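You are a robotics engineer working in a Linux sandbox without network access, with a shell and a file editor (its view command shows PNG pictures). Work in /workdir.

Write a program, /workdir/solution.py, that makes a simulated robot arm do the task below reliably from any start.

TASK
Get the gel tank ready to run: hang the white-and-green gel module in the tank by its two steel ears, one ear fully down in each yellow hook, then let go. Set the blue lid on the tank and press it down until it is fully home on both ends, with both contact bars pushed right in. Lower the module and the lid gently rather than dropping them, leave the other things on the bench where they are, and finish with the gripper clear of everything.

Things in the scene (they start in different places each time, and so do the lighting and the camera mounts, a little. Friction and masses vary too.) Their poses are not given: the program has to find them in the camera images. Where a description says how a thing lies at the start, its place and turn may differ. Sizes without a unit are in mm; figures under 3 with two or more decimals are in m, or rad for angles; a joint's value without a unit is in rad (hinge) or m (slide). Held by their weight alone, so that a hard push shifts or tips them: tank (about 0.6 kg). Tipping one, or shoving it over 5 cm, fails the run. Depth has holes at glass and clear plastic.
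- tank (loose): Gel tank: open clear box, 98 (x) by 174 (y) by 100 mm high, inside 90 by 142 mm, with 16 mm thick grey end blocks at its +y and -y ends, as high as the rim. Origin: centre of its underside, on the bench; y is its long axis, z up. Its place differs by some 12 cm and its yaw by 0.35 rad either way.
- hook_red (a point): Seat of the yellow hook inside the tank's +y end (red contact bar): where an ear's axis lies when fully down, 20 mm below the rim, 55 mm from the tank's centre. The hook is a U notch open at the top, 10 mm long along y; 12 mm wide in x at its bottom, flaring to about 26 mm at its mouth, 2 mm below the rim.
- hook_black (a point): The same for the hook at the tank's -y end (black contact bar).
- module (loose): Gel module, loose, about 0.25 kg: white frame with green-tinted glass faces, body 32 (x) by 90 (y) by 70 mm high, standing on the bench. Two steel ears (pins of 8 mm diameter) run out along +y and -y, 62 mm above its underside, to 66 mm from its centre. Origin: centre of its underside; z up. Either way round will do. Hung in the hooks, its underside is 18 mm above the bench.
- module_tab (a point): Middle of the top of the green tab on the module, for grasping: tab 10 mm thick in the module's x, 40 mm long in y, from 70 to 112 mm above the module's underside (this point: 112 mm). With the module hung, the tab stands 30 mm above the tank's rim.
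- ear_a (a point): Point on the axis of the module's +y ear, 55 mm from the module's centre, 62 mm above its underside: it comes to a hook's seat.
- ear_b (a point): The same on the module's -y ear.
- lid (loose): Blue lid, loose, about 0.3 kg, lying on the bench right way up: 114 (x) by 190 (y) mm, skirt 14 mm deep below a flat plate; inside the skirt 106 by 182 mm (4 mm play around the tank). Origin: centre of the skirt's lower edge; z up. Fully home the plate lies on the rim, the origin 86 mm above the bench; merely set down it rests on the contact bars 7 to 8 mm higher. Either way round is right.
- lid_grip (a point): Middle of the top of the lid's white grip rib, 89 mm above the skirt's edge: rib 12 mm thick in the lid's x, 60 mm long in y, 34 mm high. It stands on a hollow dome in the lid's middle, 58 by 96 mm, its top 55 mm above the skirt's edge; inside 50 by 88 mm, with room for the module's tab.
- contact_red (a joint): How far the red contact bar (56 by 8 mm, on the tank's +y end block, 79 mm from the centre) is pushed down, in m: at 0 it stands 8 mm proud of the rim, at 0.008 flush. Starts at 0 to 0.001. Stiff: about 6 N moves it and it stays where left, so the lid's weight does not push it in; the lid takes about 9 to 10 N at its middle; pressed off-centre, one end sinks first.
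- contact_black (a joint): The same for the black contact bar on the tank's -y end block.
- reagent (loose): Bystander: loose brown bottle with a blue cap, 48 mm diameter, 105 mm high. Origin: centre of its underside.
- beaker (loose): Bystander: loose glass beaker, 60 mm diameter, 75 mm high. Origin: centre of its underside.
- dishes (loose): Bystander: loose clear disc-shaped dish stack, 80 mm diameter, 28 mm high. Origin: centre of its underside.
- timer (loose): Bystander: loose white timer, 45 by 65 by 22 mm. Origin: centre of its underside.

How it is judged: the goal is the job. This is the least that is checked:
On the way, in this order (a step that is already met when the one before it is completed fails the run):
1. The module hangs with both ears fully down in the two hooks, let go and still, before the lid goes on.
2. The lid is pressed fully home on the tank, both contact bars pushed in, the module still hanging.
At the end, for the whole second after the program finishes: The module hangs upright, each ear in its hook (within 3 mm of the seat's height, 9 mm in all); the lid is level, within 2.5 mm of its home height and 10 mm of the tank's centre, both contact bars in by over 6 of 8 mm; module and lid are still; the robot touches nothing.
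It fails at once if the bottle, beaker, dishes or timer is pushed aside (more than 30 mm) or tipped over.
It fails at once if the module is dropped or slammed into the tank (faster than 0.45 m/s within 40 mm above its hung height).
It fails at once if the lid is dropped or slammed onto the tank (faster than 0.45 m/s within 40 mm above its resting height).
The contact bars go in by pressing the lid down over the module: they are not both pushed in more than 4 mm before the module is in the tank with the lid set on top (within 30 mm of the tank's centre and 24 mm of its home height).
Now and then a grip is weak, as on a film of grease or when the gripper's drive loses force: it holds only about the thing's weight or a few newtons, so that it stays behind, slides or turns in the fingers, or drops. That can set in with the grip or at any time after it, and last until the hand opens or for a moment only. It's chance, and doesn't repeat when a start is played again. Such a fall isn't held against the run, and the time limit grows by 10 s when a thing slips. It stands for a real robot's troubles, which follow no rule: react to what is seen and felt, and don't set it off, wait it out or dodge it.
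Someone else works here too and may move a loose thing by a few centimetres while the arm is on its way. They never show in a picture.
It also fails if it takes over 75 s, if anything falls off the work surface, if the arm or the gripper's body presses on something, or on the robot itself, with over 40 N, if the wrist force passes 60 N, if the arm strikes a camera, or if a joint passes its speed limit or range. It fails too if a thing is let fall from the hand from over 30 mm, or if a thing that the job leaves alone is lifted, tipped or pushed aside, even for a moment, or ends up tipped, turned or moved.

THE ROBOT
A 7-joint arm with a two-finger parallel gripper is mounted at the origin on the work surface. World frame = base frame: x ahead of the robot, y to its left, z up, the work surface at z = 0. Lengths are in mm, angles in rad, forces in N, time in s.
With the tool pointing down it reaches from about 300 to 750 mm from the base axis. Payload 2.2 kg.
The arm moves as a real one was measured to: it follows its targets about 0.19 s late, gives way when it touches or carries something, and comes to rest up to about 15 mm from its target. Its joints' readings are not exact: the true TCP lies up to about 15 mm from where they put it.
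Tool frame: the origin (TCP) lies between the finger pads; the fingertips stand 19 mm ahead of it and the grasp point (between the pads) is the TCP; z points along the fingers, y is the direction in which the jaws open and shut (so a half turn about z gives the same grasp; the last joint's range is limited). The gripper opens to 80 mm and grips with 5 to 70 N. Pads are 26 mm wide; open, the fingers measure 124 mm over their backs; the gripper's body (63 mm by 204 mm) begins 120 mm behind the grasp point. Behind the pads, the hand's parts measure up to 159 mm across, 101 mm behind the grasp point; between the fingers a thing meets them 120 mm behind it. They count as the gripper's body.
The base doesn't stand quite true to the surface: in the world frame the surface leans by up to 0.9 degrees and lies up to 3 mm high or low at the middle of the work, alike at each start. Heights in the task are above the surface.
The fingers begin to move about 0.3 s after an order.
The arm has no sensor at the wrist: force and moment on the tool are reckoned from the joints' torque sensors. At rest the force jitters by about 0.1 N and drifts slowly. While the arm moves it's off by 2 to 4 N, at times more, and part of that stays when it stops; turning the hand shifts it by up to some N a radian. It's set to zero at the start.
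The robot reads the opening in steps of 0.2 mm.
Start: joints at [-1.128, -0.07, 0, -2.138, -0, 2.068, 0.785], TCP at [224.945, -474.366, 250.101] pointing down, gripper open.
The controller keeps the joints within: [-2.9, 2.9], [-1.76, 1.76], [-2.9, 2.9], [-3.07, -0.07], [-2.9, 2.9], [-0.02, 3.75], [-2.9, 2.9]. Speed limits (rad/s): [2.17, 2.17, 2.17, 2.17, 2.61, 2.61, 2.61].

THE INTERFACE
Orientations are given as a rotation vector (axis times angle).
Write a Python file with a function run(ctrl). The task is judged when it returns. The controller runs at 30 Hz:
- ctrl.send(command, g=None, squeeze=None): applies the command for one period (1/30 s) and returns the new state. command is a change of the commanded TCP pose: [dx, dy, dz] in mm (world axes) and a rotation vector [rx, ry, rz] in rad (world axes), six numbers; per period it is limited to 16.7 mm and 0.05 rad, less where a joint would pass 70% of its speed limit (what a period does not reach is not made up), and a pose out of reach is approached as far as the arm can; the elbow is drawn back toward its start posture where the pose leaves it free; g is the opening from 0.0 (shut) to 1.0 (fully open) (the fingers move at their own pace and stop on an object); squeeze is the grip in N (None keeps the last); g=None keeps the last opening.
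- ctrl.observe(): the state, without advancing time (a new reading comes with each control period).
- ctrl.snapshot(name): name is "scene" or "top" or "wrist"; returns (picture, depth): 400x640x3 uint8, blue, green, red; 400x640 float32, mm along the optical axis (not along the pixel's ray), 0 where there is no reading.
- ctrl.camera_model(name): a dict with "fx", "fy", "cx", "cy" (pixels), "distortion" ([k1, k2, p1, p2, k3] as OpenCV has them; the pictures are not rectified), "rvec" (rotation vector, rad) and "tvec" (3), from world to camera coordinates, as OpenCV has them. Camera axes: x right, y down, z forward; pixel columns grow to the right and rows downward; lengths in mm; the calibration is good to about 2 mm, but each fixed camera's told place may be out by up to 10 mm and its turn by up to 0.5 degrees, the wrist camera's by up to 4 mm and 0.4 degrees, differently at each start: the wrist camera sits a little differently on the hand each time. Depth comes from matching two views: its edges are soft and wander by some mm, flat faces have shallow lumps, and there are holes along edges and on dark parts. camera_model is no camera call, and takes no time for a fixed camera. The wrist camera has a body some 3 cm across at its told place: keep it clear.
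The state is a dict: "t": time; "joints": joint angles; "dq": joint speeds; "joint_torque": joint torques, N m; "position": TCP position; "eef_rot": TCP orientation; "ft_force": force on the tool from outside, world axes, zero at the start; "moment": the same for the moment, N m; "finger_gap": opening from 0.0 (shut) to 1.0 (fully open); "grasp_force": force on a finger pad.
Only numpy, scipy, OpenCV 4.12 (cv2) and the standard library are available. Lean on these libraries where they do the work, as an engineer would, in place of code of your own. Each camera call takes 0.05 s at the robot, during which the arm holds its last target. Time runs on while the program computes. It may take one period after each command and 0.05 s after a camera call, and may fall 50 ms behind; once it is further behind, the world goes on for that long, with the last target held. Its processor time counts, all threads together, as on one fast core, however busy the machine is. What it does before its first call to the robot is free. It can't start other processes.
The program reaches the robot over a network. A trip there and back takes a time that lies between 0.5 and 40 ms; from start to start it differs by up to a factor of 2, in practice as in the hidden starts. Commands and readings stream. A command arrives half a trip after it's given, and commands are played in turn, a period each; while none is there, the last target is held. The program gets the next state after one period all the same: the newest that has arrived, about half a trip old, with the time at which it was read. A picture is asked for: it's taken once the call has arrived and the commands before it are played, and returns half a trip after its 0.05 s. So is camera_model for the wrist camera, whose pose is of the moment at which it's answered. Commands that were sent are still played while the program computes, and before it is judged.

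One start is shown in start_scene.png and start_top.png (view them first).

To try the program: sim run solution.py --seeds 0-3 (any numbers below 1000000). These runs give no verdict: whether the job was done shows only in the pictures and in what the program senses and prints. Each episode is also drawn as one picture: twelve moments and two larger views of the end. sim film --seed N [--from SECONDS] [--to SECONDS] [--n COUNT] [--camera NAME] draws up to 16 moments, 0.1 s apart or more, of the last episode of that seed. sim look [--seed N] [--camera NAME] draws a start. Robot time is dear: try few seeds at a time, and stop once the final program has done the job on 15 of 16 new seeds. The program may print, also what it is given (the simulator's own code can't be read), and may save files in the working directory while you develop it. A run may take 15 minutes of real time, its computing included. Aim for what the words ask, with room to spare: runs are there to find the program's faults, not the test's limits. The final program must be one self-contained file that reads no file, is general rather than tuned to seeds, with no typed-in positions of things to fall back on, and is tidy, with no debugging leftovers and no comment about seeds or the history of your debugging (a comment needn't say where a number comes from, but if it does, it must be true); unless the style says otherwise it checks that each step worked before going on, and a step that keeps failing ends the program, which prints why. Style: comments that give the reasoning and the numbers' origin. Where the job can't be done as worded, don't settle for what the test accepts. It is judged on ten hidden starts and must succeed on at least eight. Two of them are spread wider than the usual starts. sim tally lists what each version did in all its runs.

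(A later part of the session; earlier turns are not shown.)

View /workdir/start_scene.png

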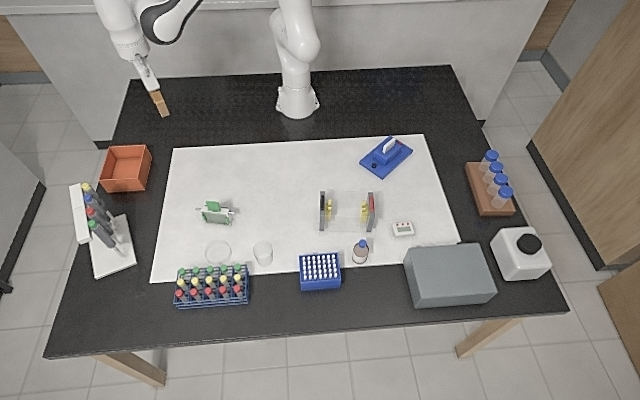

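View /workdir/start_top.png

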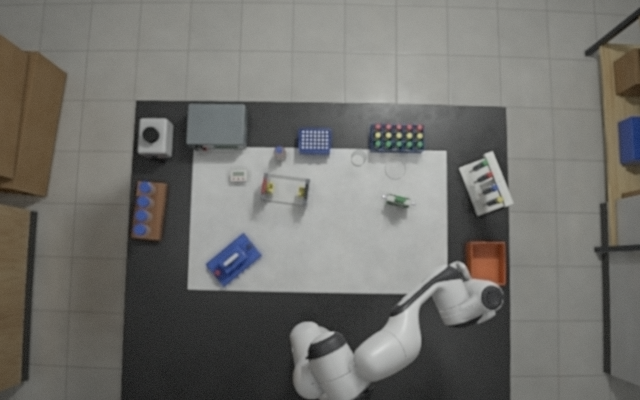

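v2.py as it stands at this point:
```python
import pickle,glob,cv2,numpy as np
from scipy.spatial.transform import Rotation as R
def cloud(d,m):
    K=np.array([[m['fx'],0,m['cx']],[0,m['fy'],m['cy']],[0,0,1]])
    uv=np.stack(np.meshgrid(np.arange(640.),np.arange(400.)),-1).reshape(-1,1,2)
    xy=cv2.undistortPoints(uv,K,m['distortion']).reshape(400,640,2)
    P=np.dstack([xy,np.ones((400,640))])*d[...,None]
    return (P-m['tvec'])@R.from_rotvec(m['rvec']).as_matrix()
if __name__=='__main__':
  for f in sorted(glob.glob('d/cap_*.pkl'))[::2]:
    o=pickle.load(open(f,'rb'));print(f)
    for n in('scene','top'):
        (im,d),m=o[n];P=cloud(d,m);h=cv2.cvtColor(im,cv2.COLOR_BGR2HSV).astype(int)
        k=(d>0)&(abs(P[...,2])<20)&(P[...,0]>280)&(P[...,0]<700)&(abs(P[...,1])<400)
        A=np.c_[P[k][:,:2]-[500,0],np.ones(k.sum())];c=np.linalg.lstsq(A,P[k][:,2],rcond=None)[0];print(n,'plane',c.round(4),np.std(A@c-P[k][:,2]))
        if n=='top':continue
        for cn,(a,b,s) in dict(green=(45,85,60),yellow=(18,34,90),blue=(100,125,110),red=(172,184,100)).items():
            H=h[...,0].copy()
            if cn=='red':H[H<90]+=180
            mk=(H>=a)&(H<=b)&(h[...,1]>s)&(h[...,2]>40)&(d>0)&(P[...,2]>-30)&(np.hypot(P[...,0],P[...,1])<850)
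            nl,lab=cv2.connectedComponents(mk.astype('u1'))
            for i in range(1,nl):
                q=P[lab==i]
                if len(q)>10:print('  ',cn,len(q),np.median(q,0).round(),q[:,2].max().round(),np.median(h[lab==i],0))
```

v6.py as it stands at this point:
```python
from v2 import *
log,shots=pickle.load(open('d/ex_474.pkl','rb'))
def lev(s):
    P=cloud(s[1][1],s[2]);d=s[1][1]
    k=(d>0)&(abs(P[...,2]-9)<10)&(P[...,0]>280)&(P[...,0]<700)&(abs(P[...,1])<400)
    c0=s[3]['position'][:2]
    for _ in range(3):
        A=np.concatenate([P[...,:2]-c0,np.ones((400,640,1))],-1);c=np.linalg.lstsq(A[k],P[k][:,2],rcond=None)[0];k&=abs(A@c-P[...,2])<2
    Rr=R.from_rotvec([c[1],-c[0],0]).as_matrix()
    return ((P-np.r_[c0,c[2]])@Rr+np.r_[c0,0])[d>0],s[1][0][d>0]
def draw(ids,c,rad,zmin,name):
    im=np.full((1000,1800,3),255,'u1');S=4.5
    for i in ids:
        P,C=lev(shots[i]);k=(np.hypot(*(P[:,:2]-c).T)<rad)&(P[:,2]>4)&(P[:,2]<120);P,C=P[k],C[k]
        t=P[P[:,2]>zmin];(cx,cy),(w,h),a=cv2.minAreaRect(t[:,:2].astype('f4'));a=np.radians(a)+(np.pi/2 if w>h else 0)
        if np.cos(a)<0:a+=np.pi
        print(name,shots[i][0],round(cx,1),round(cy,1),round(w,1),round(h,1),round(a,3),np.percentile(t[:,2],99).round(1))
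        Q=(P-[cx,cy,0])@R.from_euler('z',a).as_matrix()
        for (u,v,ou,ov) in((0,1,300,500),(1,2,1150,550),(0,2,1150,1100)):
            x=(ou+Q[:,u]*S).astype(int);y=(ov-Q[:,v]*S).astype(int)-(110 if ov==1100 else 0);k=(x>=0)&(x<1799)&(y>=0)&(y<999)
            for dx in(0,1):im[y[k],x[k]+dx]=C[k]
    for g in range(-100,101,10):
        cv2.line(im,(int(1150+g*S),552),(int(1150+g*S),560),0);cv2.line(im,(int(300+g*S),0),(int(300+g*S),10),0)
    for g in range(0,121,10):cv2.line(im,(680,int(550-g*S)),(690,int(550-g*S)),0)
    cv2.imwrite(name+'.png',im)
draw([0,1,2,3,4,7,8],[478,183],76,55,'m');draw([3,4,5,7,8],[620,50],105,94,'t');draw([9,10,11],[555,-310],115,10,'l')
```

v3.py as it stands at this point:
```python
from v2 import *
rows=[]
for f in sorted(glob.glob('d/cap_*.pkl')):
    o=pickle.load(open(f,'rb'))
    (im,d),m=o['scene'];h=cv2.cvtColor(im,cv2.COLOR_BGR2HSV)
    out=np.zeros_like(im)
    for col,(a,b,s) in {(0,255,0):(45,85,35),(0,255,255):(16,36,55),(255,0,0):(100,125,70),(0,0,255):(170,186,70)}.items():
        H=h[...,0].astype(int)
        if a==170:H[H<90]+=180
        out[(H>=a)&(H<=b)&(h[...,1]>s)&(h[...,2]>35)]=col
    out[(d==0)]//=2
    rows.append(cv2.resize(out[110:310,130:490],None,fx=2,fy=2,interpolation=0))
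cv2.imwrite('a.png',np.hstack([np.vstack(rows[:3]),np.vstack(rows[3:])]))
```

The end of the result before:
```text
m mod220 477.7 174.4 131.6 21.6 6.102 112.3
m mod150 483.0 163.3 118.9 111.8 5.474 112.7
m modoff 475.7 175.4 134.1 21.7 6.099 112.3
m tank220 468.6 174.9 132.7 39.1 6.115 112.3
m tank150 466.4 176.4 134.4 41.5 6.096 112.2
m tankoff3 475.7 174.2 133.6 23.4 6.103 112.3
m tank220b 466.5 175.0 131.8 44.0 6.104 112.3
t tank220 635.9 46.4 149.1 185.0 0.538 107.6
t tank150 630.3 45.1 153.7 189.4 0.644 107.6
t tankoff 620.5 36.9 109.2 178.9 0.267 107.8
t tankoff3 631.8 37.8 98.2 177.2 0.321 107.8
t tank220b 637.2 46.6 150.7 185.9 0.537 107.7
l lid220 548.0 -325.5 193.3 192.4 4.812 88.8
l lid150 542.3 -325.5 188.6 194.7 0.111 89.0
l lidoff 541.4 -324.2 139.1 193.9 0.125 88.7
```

```bash
cd /workdir; sed -i 's/&(P\[:,2\]<120)/\&(P[:,2]<114)/; s/t=P\[P\[:,2\]>zmin\]/t=P[(P[:,2]>zmin)\&(P[:,2]<zmin+12)]/' v6.py; sed -i 's/^draw(\[0,1.*/draw([0,1,2,7],[478,175],72,59,"m");draw([5,7],[628,38],102,96,"t");draw([9,11],[545,-325],112,14,"l");draw([3,4,8],[476,175],72,64,"m2")/' v6.py; python3 v6.py
python3 - <<'E'
from v2 import *
log,shots=pickle.load(open('d/ex_474.pkl','rb'))
a=cv2.resize(shots[4][1][0][20:200,100:240],None,fx=5,fy=5,interpolation=2);b=cv2.resize(shots[1][1][0][120:300,270:400],None,fx=5,fy=5,interpolation=2)
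cv2.imwrite('a.png',np.hstack([a,b]))
im=np.full((800,1600,3),255,'u1')
for f in sorted(glob.glob('d/cap_*.pkl')):
    o=pickle.load(open(f,'rb'));(c,d),m=o['wrist'];s=o['s']
    P=(cloud(d,m)-s['position'])@R.from_rotvec(s['eef_rot']).as_matrix();k=(d>0)&(P[...,2]<40);P=P[k];c=c[k]
    out=[]
    for sg in(-1,1):
        q=P[(P[:,1]*sg>0)&(P[:,2]>-40)&(P[:,2]<5)&(abs(P[:,0])<8)&(abs(P[:,1])<48)];out.append(np.median(q[:,1]))
        q=P[(P[:,1]*sg>0)&(P[:,2]>-40)&(P[:,2]<0)&(abs(P[:,1])>abs(out[-1])+2)];out.append(np.median(q[:,0]))
        q=P[(P[:,1]*sg>0)&(abs(P[:,0])<18)];out.append(np.percentile(q[:,2],99.9))
    print(np.round(out,1))
for u,ou in((0,300),(1,1100)):
    x=(ou+P[:,u]*5).astype(int);y=(600+P[:,2]*5).astype(int);k=(x>=0)&(x<1600)&(y>=0)&(y<800);im[y[k],x[k]]=c[k]
    for g in range(-90,91,10):cv2.line(im,(ou+g*5,595),(ou+g*5,605),(255,0,0))
cv2.imwrite('b.png',im)
E
```

View /workdir/m.png

View /workdir/t.png

View /workdir/l.png

View /workdir/a.png

View /workdir/b.png

```text
m mod220 477.3 174.5 131.2 21.4 6.091 70.8
m mod150 476.5 177.3 131.3 21.0 6.113 70.8
m modoff 476.0 176.0 131.0 21.1 6.102 70.8
m tankoff3 475.9 171.8 133.4 23.1 6.085 70.9
t tankoff 620.4 37.0 109.1 177.3 0.267 107.7
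t tankoff3 631.5 37.6 98.2 177.2 0.317 107.6
l lid220 547.2 -324.8 191.3 190.3 4.823 24.9
l lidoff 530.4 -325.3 115.3 190.6 0.109 23.5
m2 tank220 468.5 174.4 127.8 39.1 6.115 75.0
m2 tank150 466.5 176.7 129.1 41.5 6.096 75.4
m2 tank220b 471.1 174.3 129.1 34.6 6.104 75.4
[-38.1   9.3  21.4  42.1   8.6  23.1]
[-37.3  10.3  25.2  42.6   9.8  21.6]
[-38.1  12.9  20.6  41.4  12.3  22.7]
[-41.2  10.9  23.4  38.7  10.6  22.9]
[-38.3  13.   21.5  41.6  12.8  26.5]
[-37.5  15.7  27.7  42.2  14.8  23.5]
```

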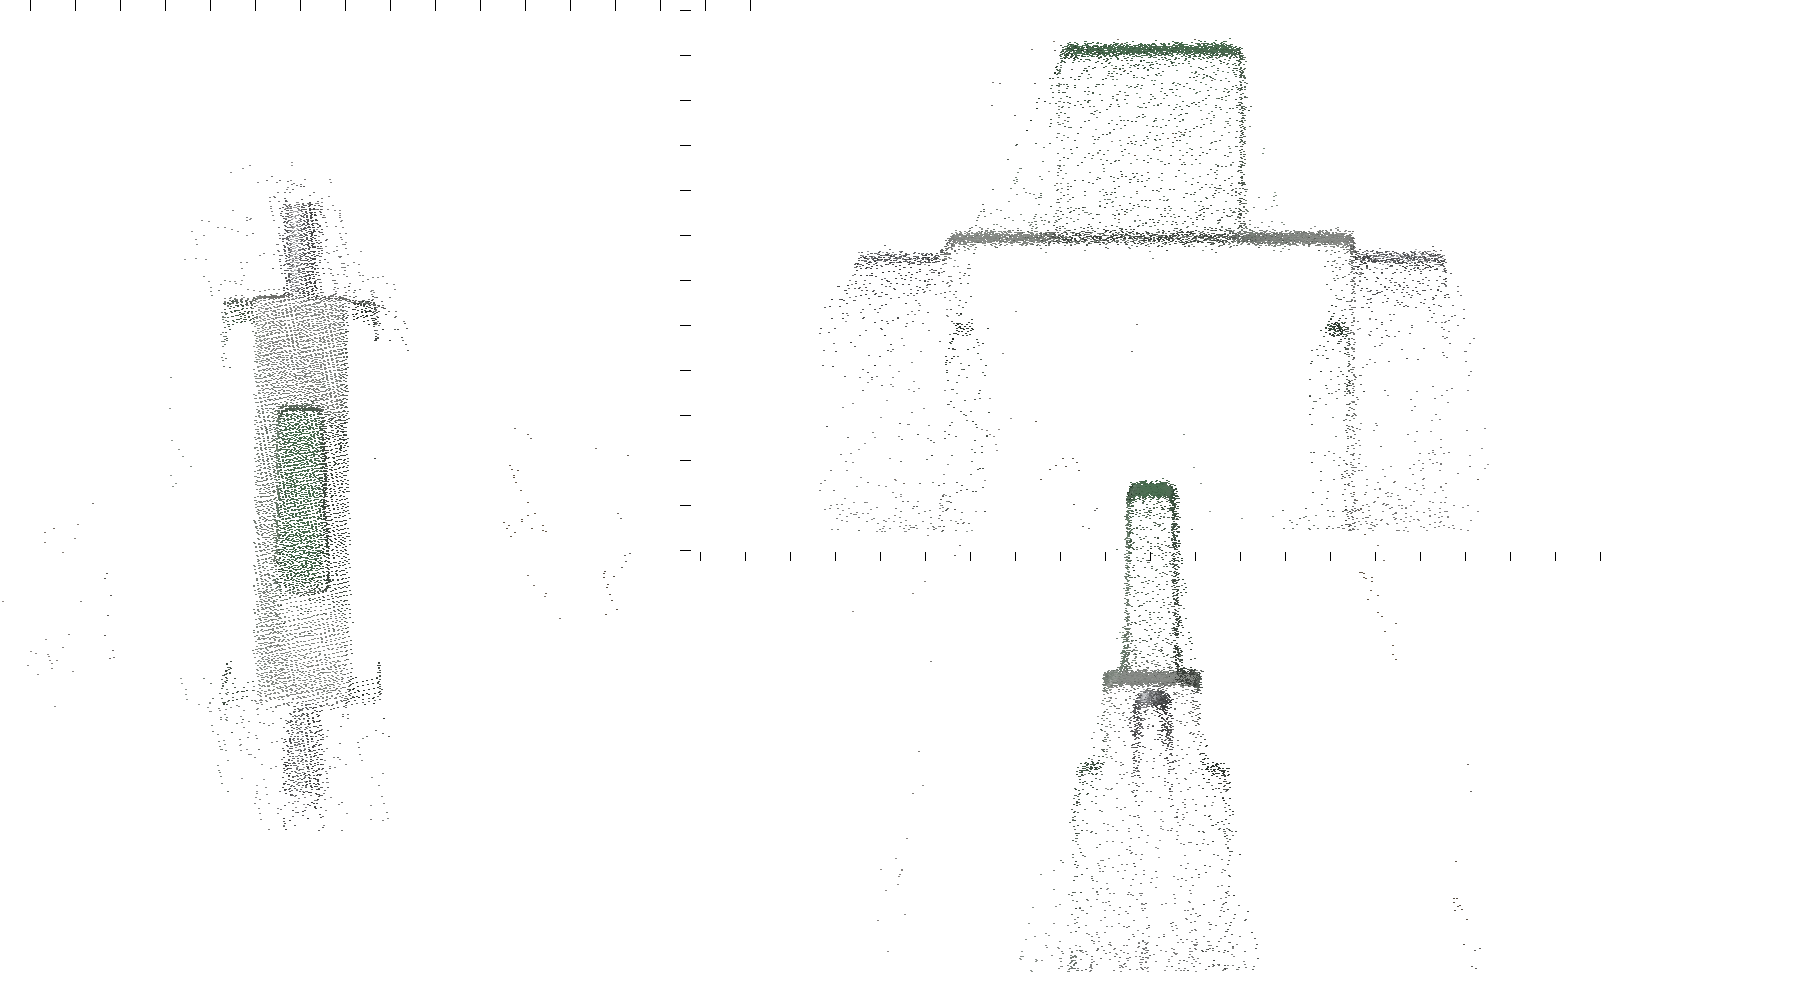

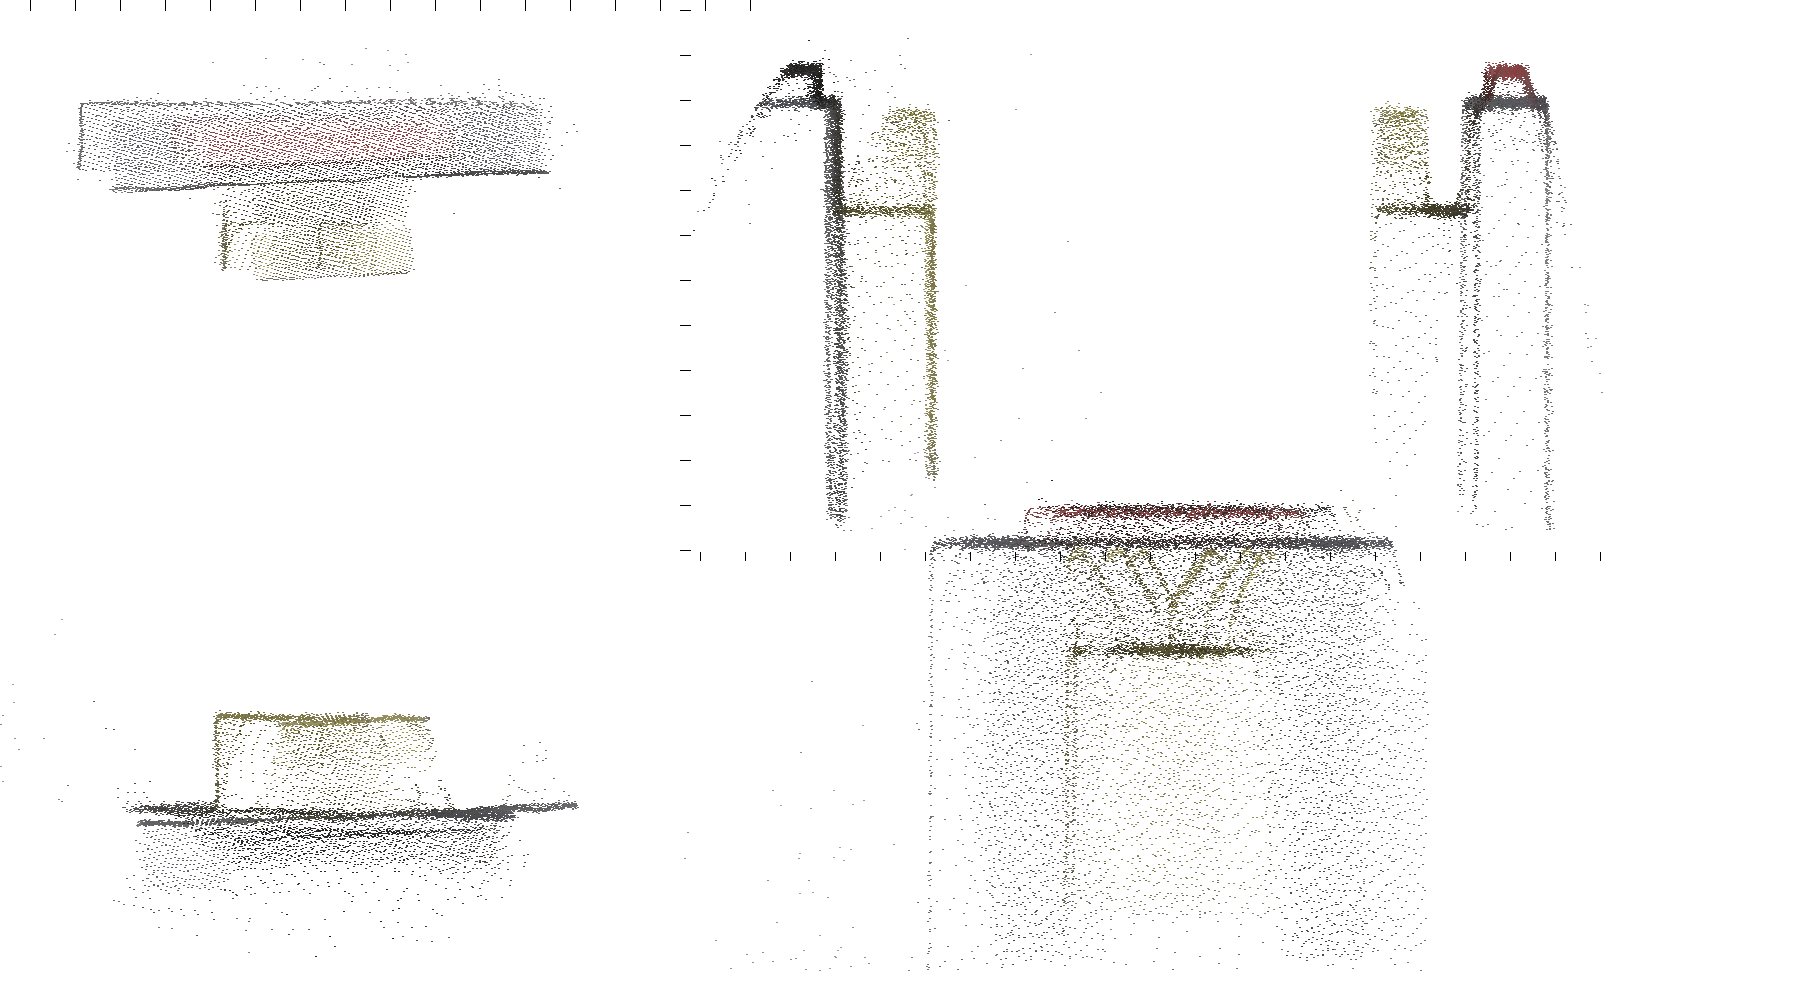

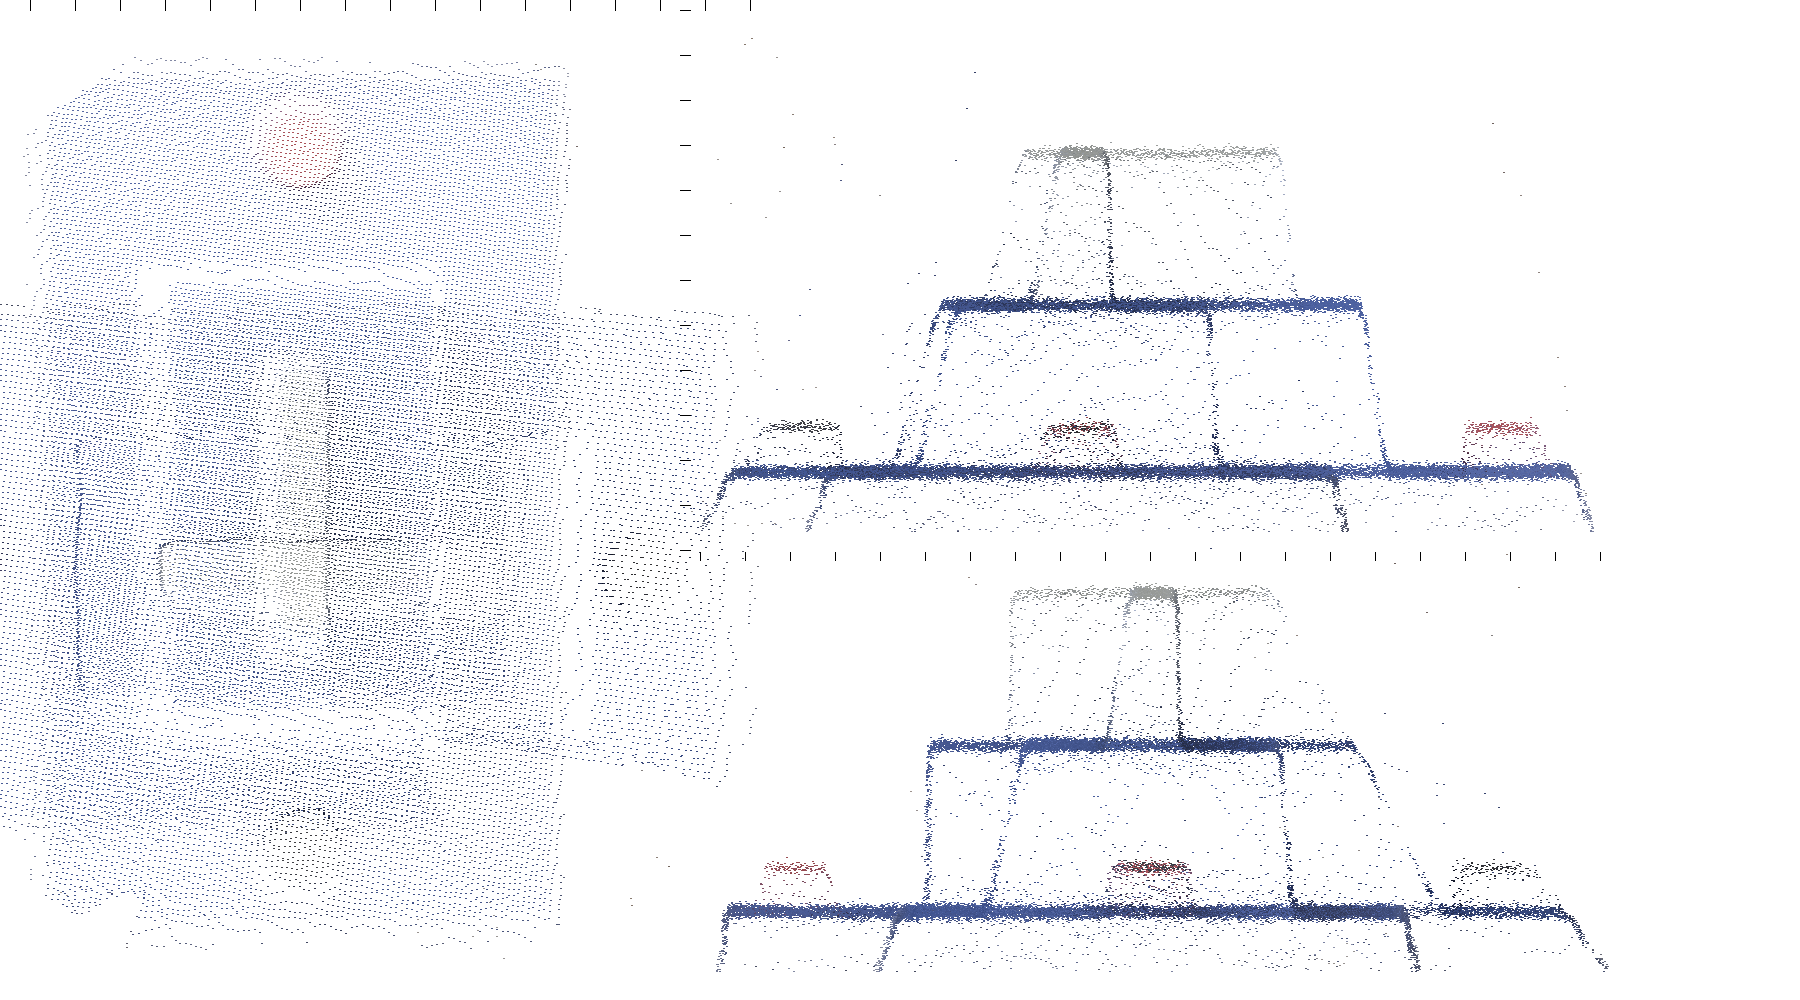

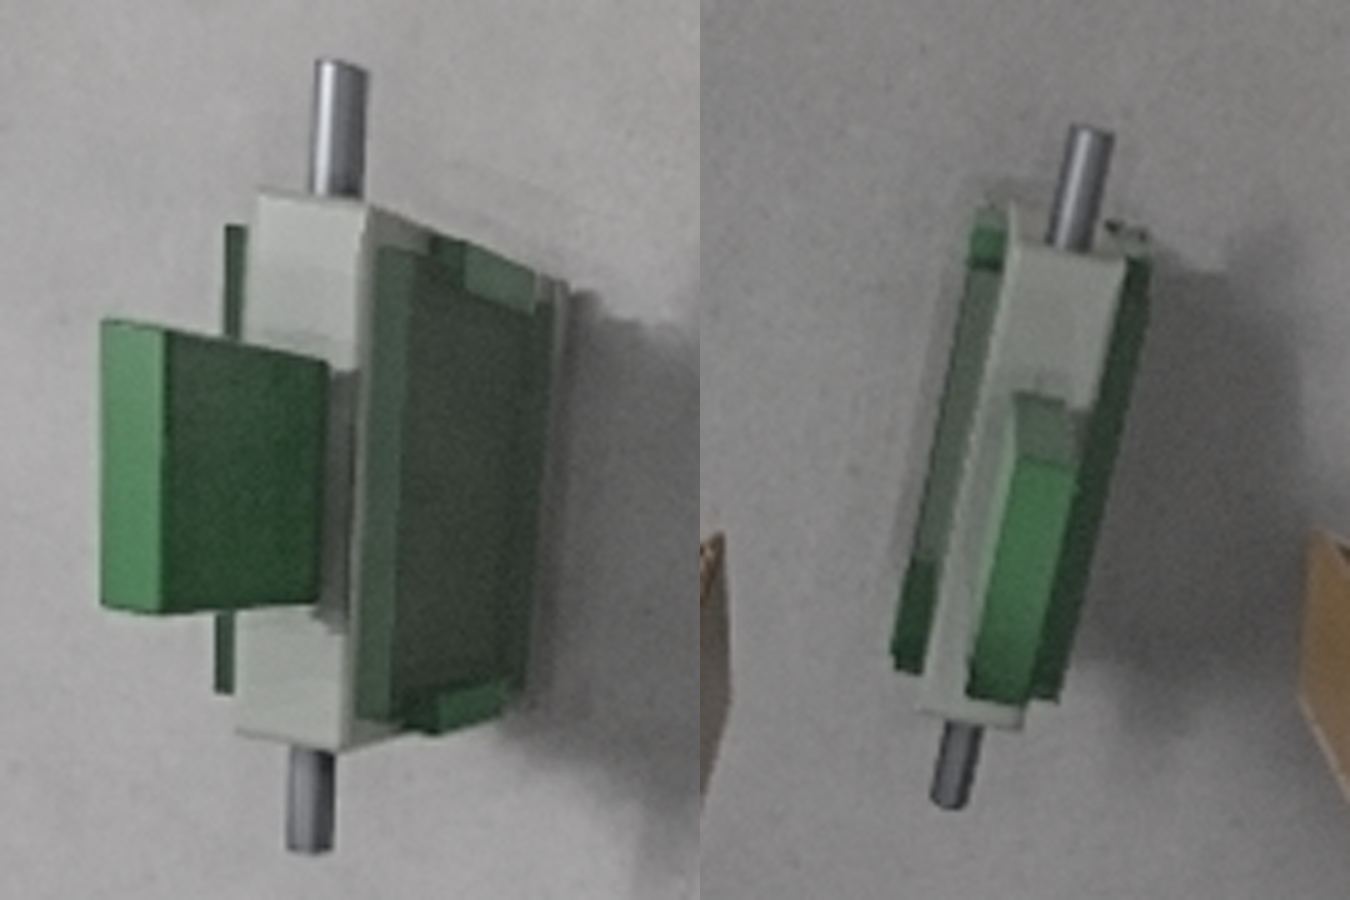

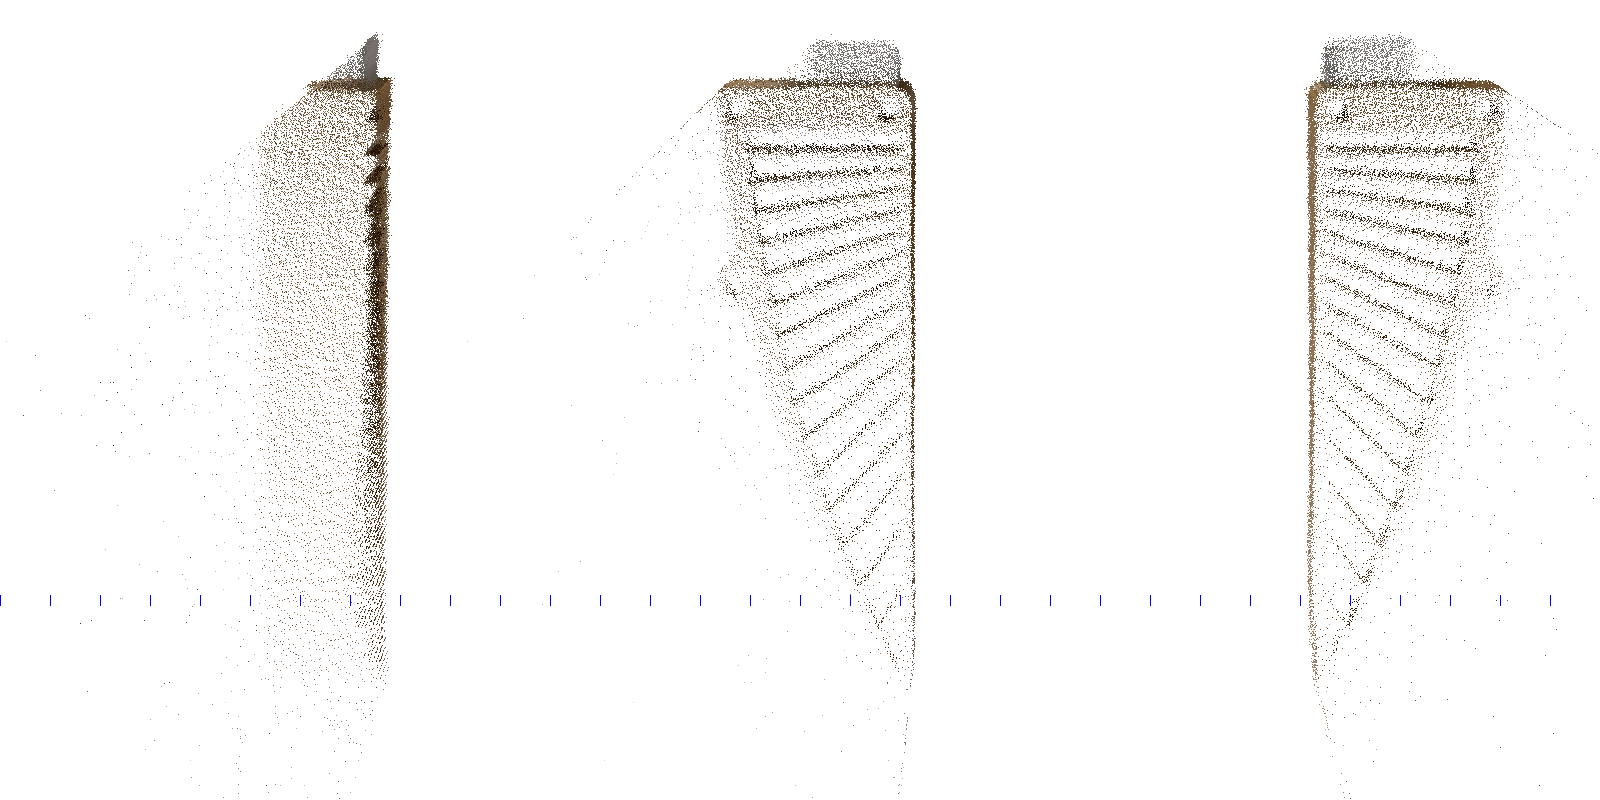

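```bash
cd /workdir; cat > p1.py <<'E'
"""Hang the gel module in the tank, then set the lid on and press it home.

The fixed cameras only say roughly where to look. Everything exact comes from the wrist
camera's depth, to which box models of the three things are fitted. The thing in the hand
and the tank are measured in the same picture, so that the errors of the camera mount and
of the joint readings (up to 15 mm) cancel, where the fit leaves only 4 to 5 mm of play.

Lengths are in mm, angles in rad, forces in N. Poses are 4x4 matrices in the world frame
as the joint readings have it.
"""
from collections import deque
from itertools import product

import cv2
import numpy as np
from scipy.optimize import least_squares
from scipy.spatial.transform import Rotation

cv2.setNumThreads(0)  # the time of all threads is charged, so more of them gain nothing

DT = 1 / 30


class StepFailed(Exception):
    """A step did not work; the message says why."""


# ---------------------------------------------------------------------------- poses

def pose(position=(0, 0, 0), rotvec=(0, 0, 0)):
    T = np.eye(4)
    T[:3, :3] = Rotation.from_rotvec(rotvec).as_matrix()
    T[:3, 3] = position
    return T


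def shift(x=0, y=0, z=0):
    return pose((x, y, z))


def turn(x=0, y=0, z=0):
    return pose(rotvec=(x, y, z))


inv = np.linalg.inv


def apply(T, points):
    return np.asarray(points) @ T[:3, :3].T + T[:3, 3]


def difference(A, B):
    """The move from B to A in world axes: three lengths and a rotation vector."""
    return np.r_[A[:3, 3] - B[:3, 3], Rotation.from_matrix(A[:3, :3] @ B[:3, :3].T).as_rotvec()]


def displaced(T, move):
    moved = pose(T[:3, 3] + move[:3], move[3:])
    moved[:3, :3] = moved[:3, :3] @ T[:3, :3]
    return moved


def size(move):
    return np.linalg.norm(move[:3]), np.linalg.norm(move[3:])


def heading(T):
    return np.arctan2(T[1, 0], T[0, 0])


def wrap(angle):
    return (angle + np.pi) % (2 * np.pi) - np.pi


def lean(axis):
    """The rotation vector that takes +z to a unit vector by the shortest way."""
    return Rotation.align_vectors([axis], [[0, 0, 1]])[0].as_rotvec()


# ---------------------------------------------------------------------------- models

class Shape:
    """A thing as a union of boxes. Each row is (x from, x to, y from, y to, z from, z to)
    and stands also for its mirror images in x and y: all three things are symmetric."""

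    def __init__(self, name, rows, grip_height=None, grip_width=None):
        self.name, self.grip_height, self.grip_width = name, grip_height, grip_width
        limits = np.array(rows, float).reshape(-1, 3, 2)
        boxes = np.unique([np.r_[box.mean(1) * (sx, sy, 1) + 0.0, np.ptp(box, axis=1) / 2]
                           for box in limits for sx, sy in product((1, -1), repeat=2)], axis=0)
        self.centres, self.halves = boxes[:, :3], boxes[:, 3:]
        self.pivot = np.array([0, 0, 0.7 * limits[:, 2].max()])  # amid the parts seen from above
        # Points 3 mm inside the boxes, which is more than the depth's edges wander.
        self.core = np.vstack([
            centre + list(product(*(np.linspace(3 - h, h - 3, int(h / 5) + 1) for h in half)))
            for centre, half in zip(self.centres, self.halves) if half.min() > 4])

    def distance(self, points):
        """Signed distance from the surface and its gradient, for points in the thing's frame."""
        offset = points[:, None] - self.centres
        excess = np.abs(offset) - self.halves
        outside = np.maximum(excess, 0)
        each = np.sqrt((outside ** 2).sum(2)) + np.minimum(excess.max(2), 0)
        pick = np.arange(len(points)), each.argmin(1)
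        distance = each[pick]
        gradient = np.where(distance[:, None] > 0,
                            outside[pick] / np.maximum(distance, 1e-9)[:, None],
                            np.eye(3)[excess[pick].argmax(1)])
        return distance, gradient * np.sign(offset[pick])

    def gap(self, T, points):
        return self.distance(apply(inv(T), points))[0]


# Sizes are the task's; those marked * were measured in the wrist camera's depth.
# The grip heights leave the fingertips (19 mm past the TCP) 6 to 8 mm above what carries
# the tab or the rib, so that nearly all of it lies between the pads.
MODULE = Shape("module", [(-10, 10, -45, 45, 0, 70),    # frame between the glass faces *
                          (-16, 16, -45, 45, 0, 6),     # foot *
                          (-17, 17, 38, 45, 20, 50),    # clamps *
                          (-5, 5, -20, 20, 60, 112),    # tab
                          (-3.5, 3.5, -66, 66, 58, 66)],  # ears
               grip_height=97, grip_width=10)
LID = Shape("lid", [(-57, 57, -95, 95, 0, 18),          # plate and skirt *
                    (-29, 29, -48, 48, 0, 55),          # dome
                    (-6, 6, -30, 30, 40, 89),           # rib
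                    (-8, 8, 70, 86, 0, 28)],            # knobs *
            grip_height=80, grip_width=12)
TANK = Shape("tank", [(-49, 49, 71, 87, 0, 100),        # end blocks; the walls give no depth
                      (-28, 28, 75, 83, 90, 107.5),     # contact bars
                      (-16, 16, 50, 80, 0, 76),         # hook pedestals *
                      (6, 14, 50, 60, 70, 88),          # hook prongs, lower and upper half *
                      (11, 18, 50, 60, 86, 97)])

# OpenCV hue range and least saturation, set wide around what the cameras show.
COLOURS = {"green": (45, 85, 35), "yellow": (18, 36, 55), "blue": (100, 125, 70)}

# How far a fit may stray from its first guess: along and about the thing's x, y and z.
FREE = np.array([50, 50, 50, 1, 1, 1])
STANDING = np.array([50, 50, 0.1, 0.0005, 0.0005, 1])
PINCHED = np.array([3, 50, 50, 1, 0.003, 0.004])  # flat pads let it only slide and swing


def fit(shape, points, guess, leeway, scales):
    """Fit a shape to depth points. The loss ignores points a few scales off the surface,
    so a falling series of scales first draws the shape in and then sheds the clutter."""
    # Depth errors come in lumps, so the cloud counts as some 50 independent readings.
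    weight = np.sqrt(50 / len(points))
    around = guess @ shift(*shape.pivot)
    local = apply(inv(around), points)
    x = np.zeros(6)
    for scale in scales:
        def terms(x):
            R = Rotation.from_rotvec(x[3:]).as_matrix()
            arm = (local - x[:3]) @ R
            d, gradient = shape.distance(arm + shape.pivot)
            squash = 1 / np.sqrt(1 + (d / scale) ** 2)  # Geman-McClure, as a plain residual
            slope = np.hstack([-gradient @ R.T, np.cross(gradient, arm)])
            terms.jacobian = np.vstack([weight * squash[:, None] ** 3 * slope, np.diag(1 / leeway)])
            return np.r_[weight * d * squash, x / leeway]

        x = least_squares(terms, x, lambda _: terms.jacobian, x_scale=[1, 1, 1, .02, .02, .02],
                          max_nfev=8, ftol=1e-3).x
    return around @ pose(x[:3], x[3:]) @ shift(*-shape.pivot)


def thinned(points, count):
    return points[np.linspace(0, len(points) - 1, min(count, len(points))).astype(int)]


# ---------------------------------------------------------------------------- seeing

class Camera:
    def __init__(self, ctrl, name):
        self.ctrl, self.name = ctrl, name
        model = ctrl.camera_model(name)
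        self.K = np.array([[model["fx"], 0, model["cx"]], [0, model["fy"], model["cy"]], [0, 0, 1]])
        self.distortion = np.asarray(model["distortion"], float)
        self.told_pose = inv(pose(model["tvec"], model["rvec"]))
        x, y = cv2.initInverseRectificationMap(self.K, self.distortion, None, np.eye(3),
                                               (640, 400), cv2.CV_32FC1)
        self.rays = np.dstack([x, y, np.ones_like(x)])

    def shoot(self):
        """Depth, points in the camera's frame, and a mask for each colour."""
        picture, depth = self.ctrl.snapshot(self.name)
        hsv = cv2.cvtColor(picture, cv2.COLOR_BGR2HSV)
        masks = {name: (cv2.inRange(hsv, (low, saturation, 30), (high, 255, 255)) > 0) & (depth > 0)
                 for name, (low, high, saturation) in COLOURS.items()}
        return depth, self.rays * depth[..., None], masks


def blobs(mask, cloud, least):
    """The connected patches of a mask as arrays of points, largest first."""
    joined = cv2.dilate(mask.astype(np.uint8), np.ones((3, 3), np.uint8))  # bridges depth holes
    labels = cv2.connectedComponents(joined)[1][mask]
    points, counts = cloud[mask], np.bincount(labels)
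    return [points[labels == i] for i in np.argsort(-counts) if counts[i] >= least]


def rough_places(camera, shape):
    """Where a fixed camera sees something like the thing: (x, y, yaw), likeliest first."""
    _, cloud, masks = camera.shoot()
    cloud = apply(camera.told_pose, cloud)
    colour = {MODULE: "green", LID: "blue", TANK: "yellow"}[shape]
    low = masks[colour] & (cloud[..., 2] > -20) & (cloud[..., 2] < 220)
    spots = [np.median(blob, axis=0) for blob in blobs(low, cloud, 100 if shape is LID else 5)]
    # The arm reaches 750 mm; the racks in the same colours stand further out.
    spots = [spot[:2] for spot in spots if 200 < np.hypot(*spot[:2]) < 770]
    if shape is not TANK:
        return [(*spot, 0.0) for spot in spots]
    # The tank shows as two hooks whose middles are about 120 mm apart.
    return [(*(a + b) / 2, np.arctan2(b[0] - a[0], a[1] - b[1]))
            for i, a in enumerate(spots) for b in spots[:i] if 90 < np.linalg.norm(a - b) < 145]


def wrist_mount(camera, tool):
    """The wrist camera's pose on the hand. The told one may be 4 mm out, so it is shifted
    until the open fingers appear where they are: midway in y, their sides at x = 13."""
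    mount = inv(tool) @ camera.told_pose
    depth, cloud, _ = camera.shoot()
    x, y, z = apply(mount, cloud[depth > 0]).T
    lower = (z > -40) & (z < 0) & (np.abs(x) < 22)
    pads = [np.median(y[lower & (np.abs(x) < 7) & (side * y > 0) & (np.abs(y) < 48)])
            for side in (1, -1)]
    middle = np.mean(pads)
    sides = np.percentile(x[lower & (np.abs(y - middle) > 43)], 70)  # their ribs lie deeper
    heel = np.median(z[(np.abs(z + 103) < 8) & (np.abs(x - sides + 8) < 4)
                       & (np.abs(np.abs(y - middle) - 70) < 4)])
    return shift(13 - sides, -middle, -103 - heel) @ mount


class View:
    """One wrist picture as world points, less the fingers, with the bench plane found in it."""

    def __init__(self, camera, mount, arm):
        self.camera = camera
        self.depth, cloud, masks = camera.shoot()
        self.tool = arm.read()
        self.eye = self.tool @ mount
        cloud = cv2.transform(cloud, mount[:3])
        seen = self.depth > 0
        # The fingers are 26 mm wide and end 19 mm past the TCP; 4 mm more allow for noise.
        fingers = seen & (cloud[..., 2] < 23) & ((np.abs(cloud[..., 0]) < 17) | (cloud[..., 2] < -60))
        fingers = cv2.dilate(fingers.astype(np.uint8), np.ones((5, 5), np.uint8)) > 0
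        # Soft edges leave points in mid-air between a thing and what is behind it.
        box = np.ones((3, 3), np.uint8)
        jump = cv2.dilate(self.depth, box) - cv2.erode(np.where(seen, self.depth, 1e4), box)
        self.good = seen & ~fingers & (jump < 14)
        self.cloud = cv2.transform(cloud, self.tool[:3])
        self.colour = {name: mask & self.good for name, mask in masks.items()}
        self.bench = self.find_bench()
        self.height = cv2.transform(self.cloud, inv(self.bench)[2:3])

    def find_bench(self):
        """A frame on the bench, z along its normal. As the readings have it, the bench is off
        by up to 0.04 rad and 15 mm, differently from place to place, so each view finds it anew."""
        points = self.cloud[::5, ::5][self.good[::5, ::5]] - (*self.tool[:2, 3], 0)
        points = points[(np.abs(points[:, 2]) < 35) & (np.hypot(*points[:, :2].T) < 350)]
        if len(points) < 300:
            raise StepFailed("the wrist camera does not see the bench")
        A = np.c_[points[:, :2], np.ones(len(points))]
        plane = np.array([0, 0, np.median(points[:, 2])])
        for band in (12, 8, 5, 3, 2, 2):
            near = np.abs(A @ plane - points[:, 2]) < band
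            plane = np.linalg.lstsq(A[near], points[near, 2], rcond=None)[0]
        normal = np.r_[-plane[:2], 1]
        return pose((*self.tool[:2, 3], plane[2]), lean(normal / np.linalg.norm(normal)))

    def standing(self, point, yaw):
        """The pose of a thing that stands on the bench below a point."""
        x, y, _ = apply(inv(self.bench), point)
        return self.bench @ pose((x, y, 0), (0, 0, yaw))

    def height_of(self, T, point=(0, 0, 0)):
        return apply(inv(self.bench) @ T, point)[2]

    def tilt_of(self, T):
        return np.arccos(min(1, self.bench[:3, 2] @ T[:3, 2]))

    def points(self, mask, centre, radius, without=()):
        """Points of things near a place, less those on the (shape, pose) pairs given."""
        points = self.cloud[mask & self.good & (self.height > 5)]
        points = thinned(points[np.hypot(*(points[:, :2] - centre[:2]).T) < radius], 3000)
        for shape, T in without:
            points = points[shape.gap(T, points) > 4]
        return points

    def seen_through(self, shape, T):
        """The share of a shape's inside that the camera looks through: 0 if it is really there."""
        core = apply(inv(self.eye) @ T, shape.core)
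        pixels = cv2.projectPoints(core, np.zeros(3), np.zeros(3), self.camera.K,
                                   self.camera.distortion)[0][:, 0].round().astype(int)
        inside = ((pixels >= 0) & (pixels < (640, 400))).all(1)
        if not inside.any():
            return 1.0
        return np.mean(self.depth[pixels[inside, 1], pixels[inside, 0]] > core[inside, 2] + 3)

    def match(self, shape, points, guesses, leeway):
        """The best fit from several guesses, or None if the picture does not bear it out."""
        if len(points) < 150 or not guesses:
            return None
        few = thinned(points, 250)

        def merit(T):
            on_surface = np.mean(np.abs(shape.gap(T, few)) < 2)
            return on_surface * (1 - 2 * self.seen_through(shape, T))

        best = max((fit(shape, few, guess, leeway, (12, 4)) for guess in guesses), key=merit)
        close = points[np.abs(shape.gap(best, points)) < 6]
        if len(close) < 150:
            return None
        best = fit(shape, thinned(close, 1200), best, leeway, (2, 1.2))
        on_surface = np.mean(np.abs(shape.gap(best, close)) < 2)
        return best if on_surface > 0.7 and self.seen_through(shape, best) < 0.08 else None

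    def find_tank(self, last, without=()):
        """The tank near its last pose. Any yellow patch may be either of its hooks."""
        centre, yaw = last[:3, 3], heading(last)
        hooks = [np.median(blob, axis=0) for blob in blobs(self.colour["yellow"], self.cloud, 30)]
        guesses = [self.standing(hook, yaw) @ shift(y=end) for hook in hooks for end in (-57, 57)]
        guesses = [T for T in guesses + [self.standing(centre, yaw)]
                   if np.linalg.norm(T[:2, 3] - centre[:2]) < 90]
        mask = (self.height > 55) & (self.height < 112) & ~self.colour["blue"] & ~self.colour["green"]
        return self.match(TANK, self.points(mask, centre, 170, without), guesses, STANDING)

    def find_lid(self, near):
        """The lid, right way up, from the outline of the largest blue patch near a place."""
        for blob in blobs(self.colour["blue"], self.cloud, 1500):
            (x, y), (a, b), angle = cv2.minAreaRect(thinned(blob, 3000)[:, :2].astype(np.float32))
            if np.hypot(x - near[0], y - near[1]) > 200:
                continue
            yaw = np.radians(angle) + (np.pi / 2 if a > b else 0)
            middle = np.array([x, y, np.median(blob[:, 2])])
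            height = apply(inv(self.bench), middle)[2]
            guesses = [self.standing(middle, yaw + spin) @ shift(z=height - 18)
                       for spin in (0, np.pi / 2)]
            found = self.match(LID, thinned(blob, 3000), guesses, FREE)
            if found is not None:
                return found
        return None

    def find_module(self, near, without=()):
        """The module, from its tab, which is the largest green patch that has depth."""
        for blob in blobs(self.colour["green"], self.cloud, 60)[:4]:
            tab = np.median(blob, axis=0)
            if np.hypot(*(tab - near)[:2]) > 200:
                continue
            points = self.points(~self.colour["blue"] & ~self.colour["yellow"], tab, 115, without)
            at_tab = self.standing(tab, 0) @ shift(z=apply(inv(self.bench), tab)[2])
            # Upright first; after a fall it may lean or lie in any direction.
            for tips, yaws in (((0,), np.arange(4) * np.pi / 4),
                               ((np.pi / 2, np.pi / 4), np.arange(10) * np.pi / 5)):
                guesses = [at_tab @ turn(z=yaw) @ turn(y=tip) @ shift(z=-100)
                           for tip in tips for yaw in yaws]
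                found = self.match(MODULE, points, guesses, FREE)
                if found is not None and np.linalg.norm(apply(found, (0, 0, 95)) - tab) < 25:
                    return found
        return None

    def follow(self, shape, last, leeway, others=(), without=()):
        """A thing that is expected at or close to a known pose, or at one of some others."""
        mask = ~self.colour["yellow"] & (self.height > self.height_of(last) - 45)
        points = self.points(mask, apply(last, shape.pivot), 130, without)
        return self.match(shape, points[shape.gap(last, points) < 35], [last, *others], leeway)
E
cat > t1.py <<'E'
from p1 import *
import pickle,glob,time
np.set_printoptions(suppress=True,precision=3,linewidth=160)
class C:
    def __init__(s,snap,model):s.a,s.b=snap,model
    def snapshot(s,n):return s.a
    def camera_model(s,n):return s.b
class A:
    def __init__(s,st):s.T=pose(st['position'],st['eef_rot'])
    def read(s):return s.T
for f in sorted(glob.glob('d/cap_*.pkl')):
    o=pickle.load(open(f,'rb'))
    for n in('scene','top'):
        t=time.time();c=Camera(C(*o[n]),n);print(n,[np.round(rough_places(c,s),1).tolist() for s in(MODULE,TANK,LID)],round(time.time()-t,2))
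    c=Camera(C(*o['wrist']),'wrist');T=A(o['s']).T;print((wrist_mount(c,T)-inv(T)@c.told_pose)[:3,3])
log,shots=pickle.load(open('d/ex_474.pkl','rb'))
mount=None
for tag,sn,m,s in shots:
    c=Camera(C(sn,m),'wrist');a=A(s)
    if mount is None:mount=wrist_mount(c,a.T)
    t=time.time();v=View(c,mount,a);print(tag,round(time.time()-t,3))
    for nm,fn,sh in(('mod',lambda:v.find_module(np.array([475,180,0])),MODULE),('tank',lambda:v.find_tank(pose((610,60,0),(0,0,.2))),TANK),('lid',lambda:v.find_lid([550,-300]),LID)):
        t=time.time();T=fn();t=time.time()-t
        if T is not None:print('   ',nm,apply(T,(0,0,90))[:2].round(1),'h %.1f tilt %.3f yaw %.3f thru %.3f'%(v.height_of(T),v.tilt_of(T),heading(T)%np.pi,v.seen_through(sh,T)),round(t,3))
        else:print('   ',nm,None,round(t,3))
E
OMP_NUM_THREADS=1 python3 t1.py
```

```text
scene [[[463.4, 415.7, 0.0], [487.7, 447.4, 0.0], [458.8, 372.7, 0.0]], [[606.3, 23.6, -0.3]], [[500.3, -234.9, 0.0]]] 0.44
top [[[478.0, 406.4, 0.0]], [[614.0, 18.2, -0.3]], [[488.0, -247.5, 0.0]]] 0.12
[ 3.048 -2.054  0.967]
scene [[[491.0, 288.4, 0.0]], [[482.8, 18.0, -0.3]], [[483.9, -304.0, 0.0]]] 0.2
top [[[498.6, 290.3, 0.0]], [[486.9, 17.9, 2.8]], [[465.0, -308.2, 0.0]]] 0.22
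[ 1.907 -2.703  2.232]
scene [[[555.6, 221.0, 0.0], [551.5, 181.9, 0.0], [576.3, 255.7, 0.0]], [[538.2, 27.0, -3.1], [-28.2, -554.7, 1.8]], [[431.6, -249.7, 0.0]]] 0.12
top [[[548.7, 213.6, 0.0]], [[524.8, 15.5, 0.1]], [[403.2, -261.4, 0.0], [744.3, -17.8, 0.0]]] 0.1
[-0.623 -1.596  3.231]
scene [[[474.8, 181.6, 0.0], [475.8, 140.5, 0.0], [490.6, 219.1, 0.0]], [[628.3, 53.0, -2.9]], [[559.2, -304.4, 0.0]]] 0.1
top [[[457.4, 203.6, 0.0]], [[609.4, 69.6, 0.3]], [[514.3, -287.6, 0.0]]] 0.11
[1.374 1.265 2.215]
scene [[[505.9, 244.1, 0.0]], [[552.7, -78.7, -0.3]], [[569.8, -381.6, 0.0]]] 0.1
top [[[500.6, 245.4, 0.0]], [[537.6, -78.0, -0.3]], [[528.5, -386.8, 0.0]]] 0.12
[-0.741 -1.638 -1.607]
scene [[[409.5, -249.4, 0.0], [437.3, -221.5, 0.0], [398.9, -292.5, 0.0]], [[534.0, 84.5, 3.0]], [[435.9, 255.3, 0.0]]] 0.1
top [[[399.2, -241.2, 0.0]], [[520.3, 88.3, -0.1]], [[415.0, 263.9, 0.0]]] 0.1
[-3.119 -2.348  0.125]
mod220 0.013
    mod [477.1 178.4] h -0.7 tilt 0.010 yaw 2.971 thru 0.000 0.067
    tank None 0.046
    lid None 0.002
mod150 0.013
    mod [476.  180.3] h -0.7 tilt 0.004 yaw 2.976 thru 0.000 0.067
    tank None 0.044
    lid None 0.002
modoff 0.012
    mod [475.5 178.1] h -0.6 tilt 0.013 yaw 2.978 thru 0.000 0.067
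    tank [628.7  45.6] h -0.1 tilt 0.000 yaw 0.298 thru 0.000 0.059
    lid None 0.002
tank220 0.012
    mod [476.2 175.9] h -0.7 tilt 0.004 yaw 2.958 thru 0.000 0.068
    tank [630.   43.4] h -0.1 tilt 0.000 yaw 0.309 thru 0.000 0.075
    lid None 0.002
tank150 0.012
    mod [475.3 176.9] h -0.7 tilt 0.001 yaw 2.962 thru 0.000 0.068
    tank [629.4  45.3] h -0.1 tilt 0.000 yaw 0.310 thru 0.000 0.078
    lid None 0.002
tankoff 0.012
    mod [475.4 176.4] h -0.6 tilt 0.006 yaw 2.957 thru 0.000 0.062
    tank [629.1  43.8] h -0.1 tilt 0.000 yaw 0.310 thru 0.000 0.072
    lid [ 534.6 -316.3] h -0.7 tilt 0.004 yaw 0.112 thru 0.000 0.037
tankoff2 0.011
    mod None 0.002
    tank [629.3  41.1] h -0.1 tilt 0.000 yaw 0.304 thru 0.000 0.082
    lid [ 534.2 -318.3] h -0.4 tilt 0.001 yaw 0.106 thru 0.000 0.043
tankoff3 0.011
    mod [475.8 174.4] h -0.6 tilt 0.002 yaw 2.965 thru 0.000 0.065
    tank [629.1  42.3] h -0.1 tilt 0.000 yaw 0.303 thru 0.000 0.073
    lid None 0.002
tank220b 0.01
    mod [476.4 176.3] h -0.5 tilt 0.002 yaw 2.955 thru 0.000 0.061
    tank [630.5  43.4] h -0.1 tilt 0.000 yaw 0.311 thru 0.000 0.072
    lid None 0.002
lid220 0.011
    mod None 0.002
    tank None 0.003
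    lid [ 530.9 -321.2] h -0.5 tilt 0.000 yaw 0.107 thru 0.000 0.033
lid150 0.011
    mod None 0.002
    tank None 0.004
    lid [ 533.9 -319.3] h -0.6 tilt 0.001 yaw 0.108 thru 0.000 0.038
lidoff 0.011
    mod None 0.002
    tank None 0.004
    lid [ 532.5 -321.4] h -0.5 tilt 0.001 yaw 0.116 thru 0.000 0.037
```

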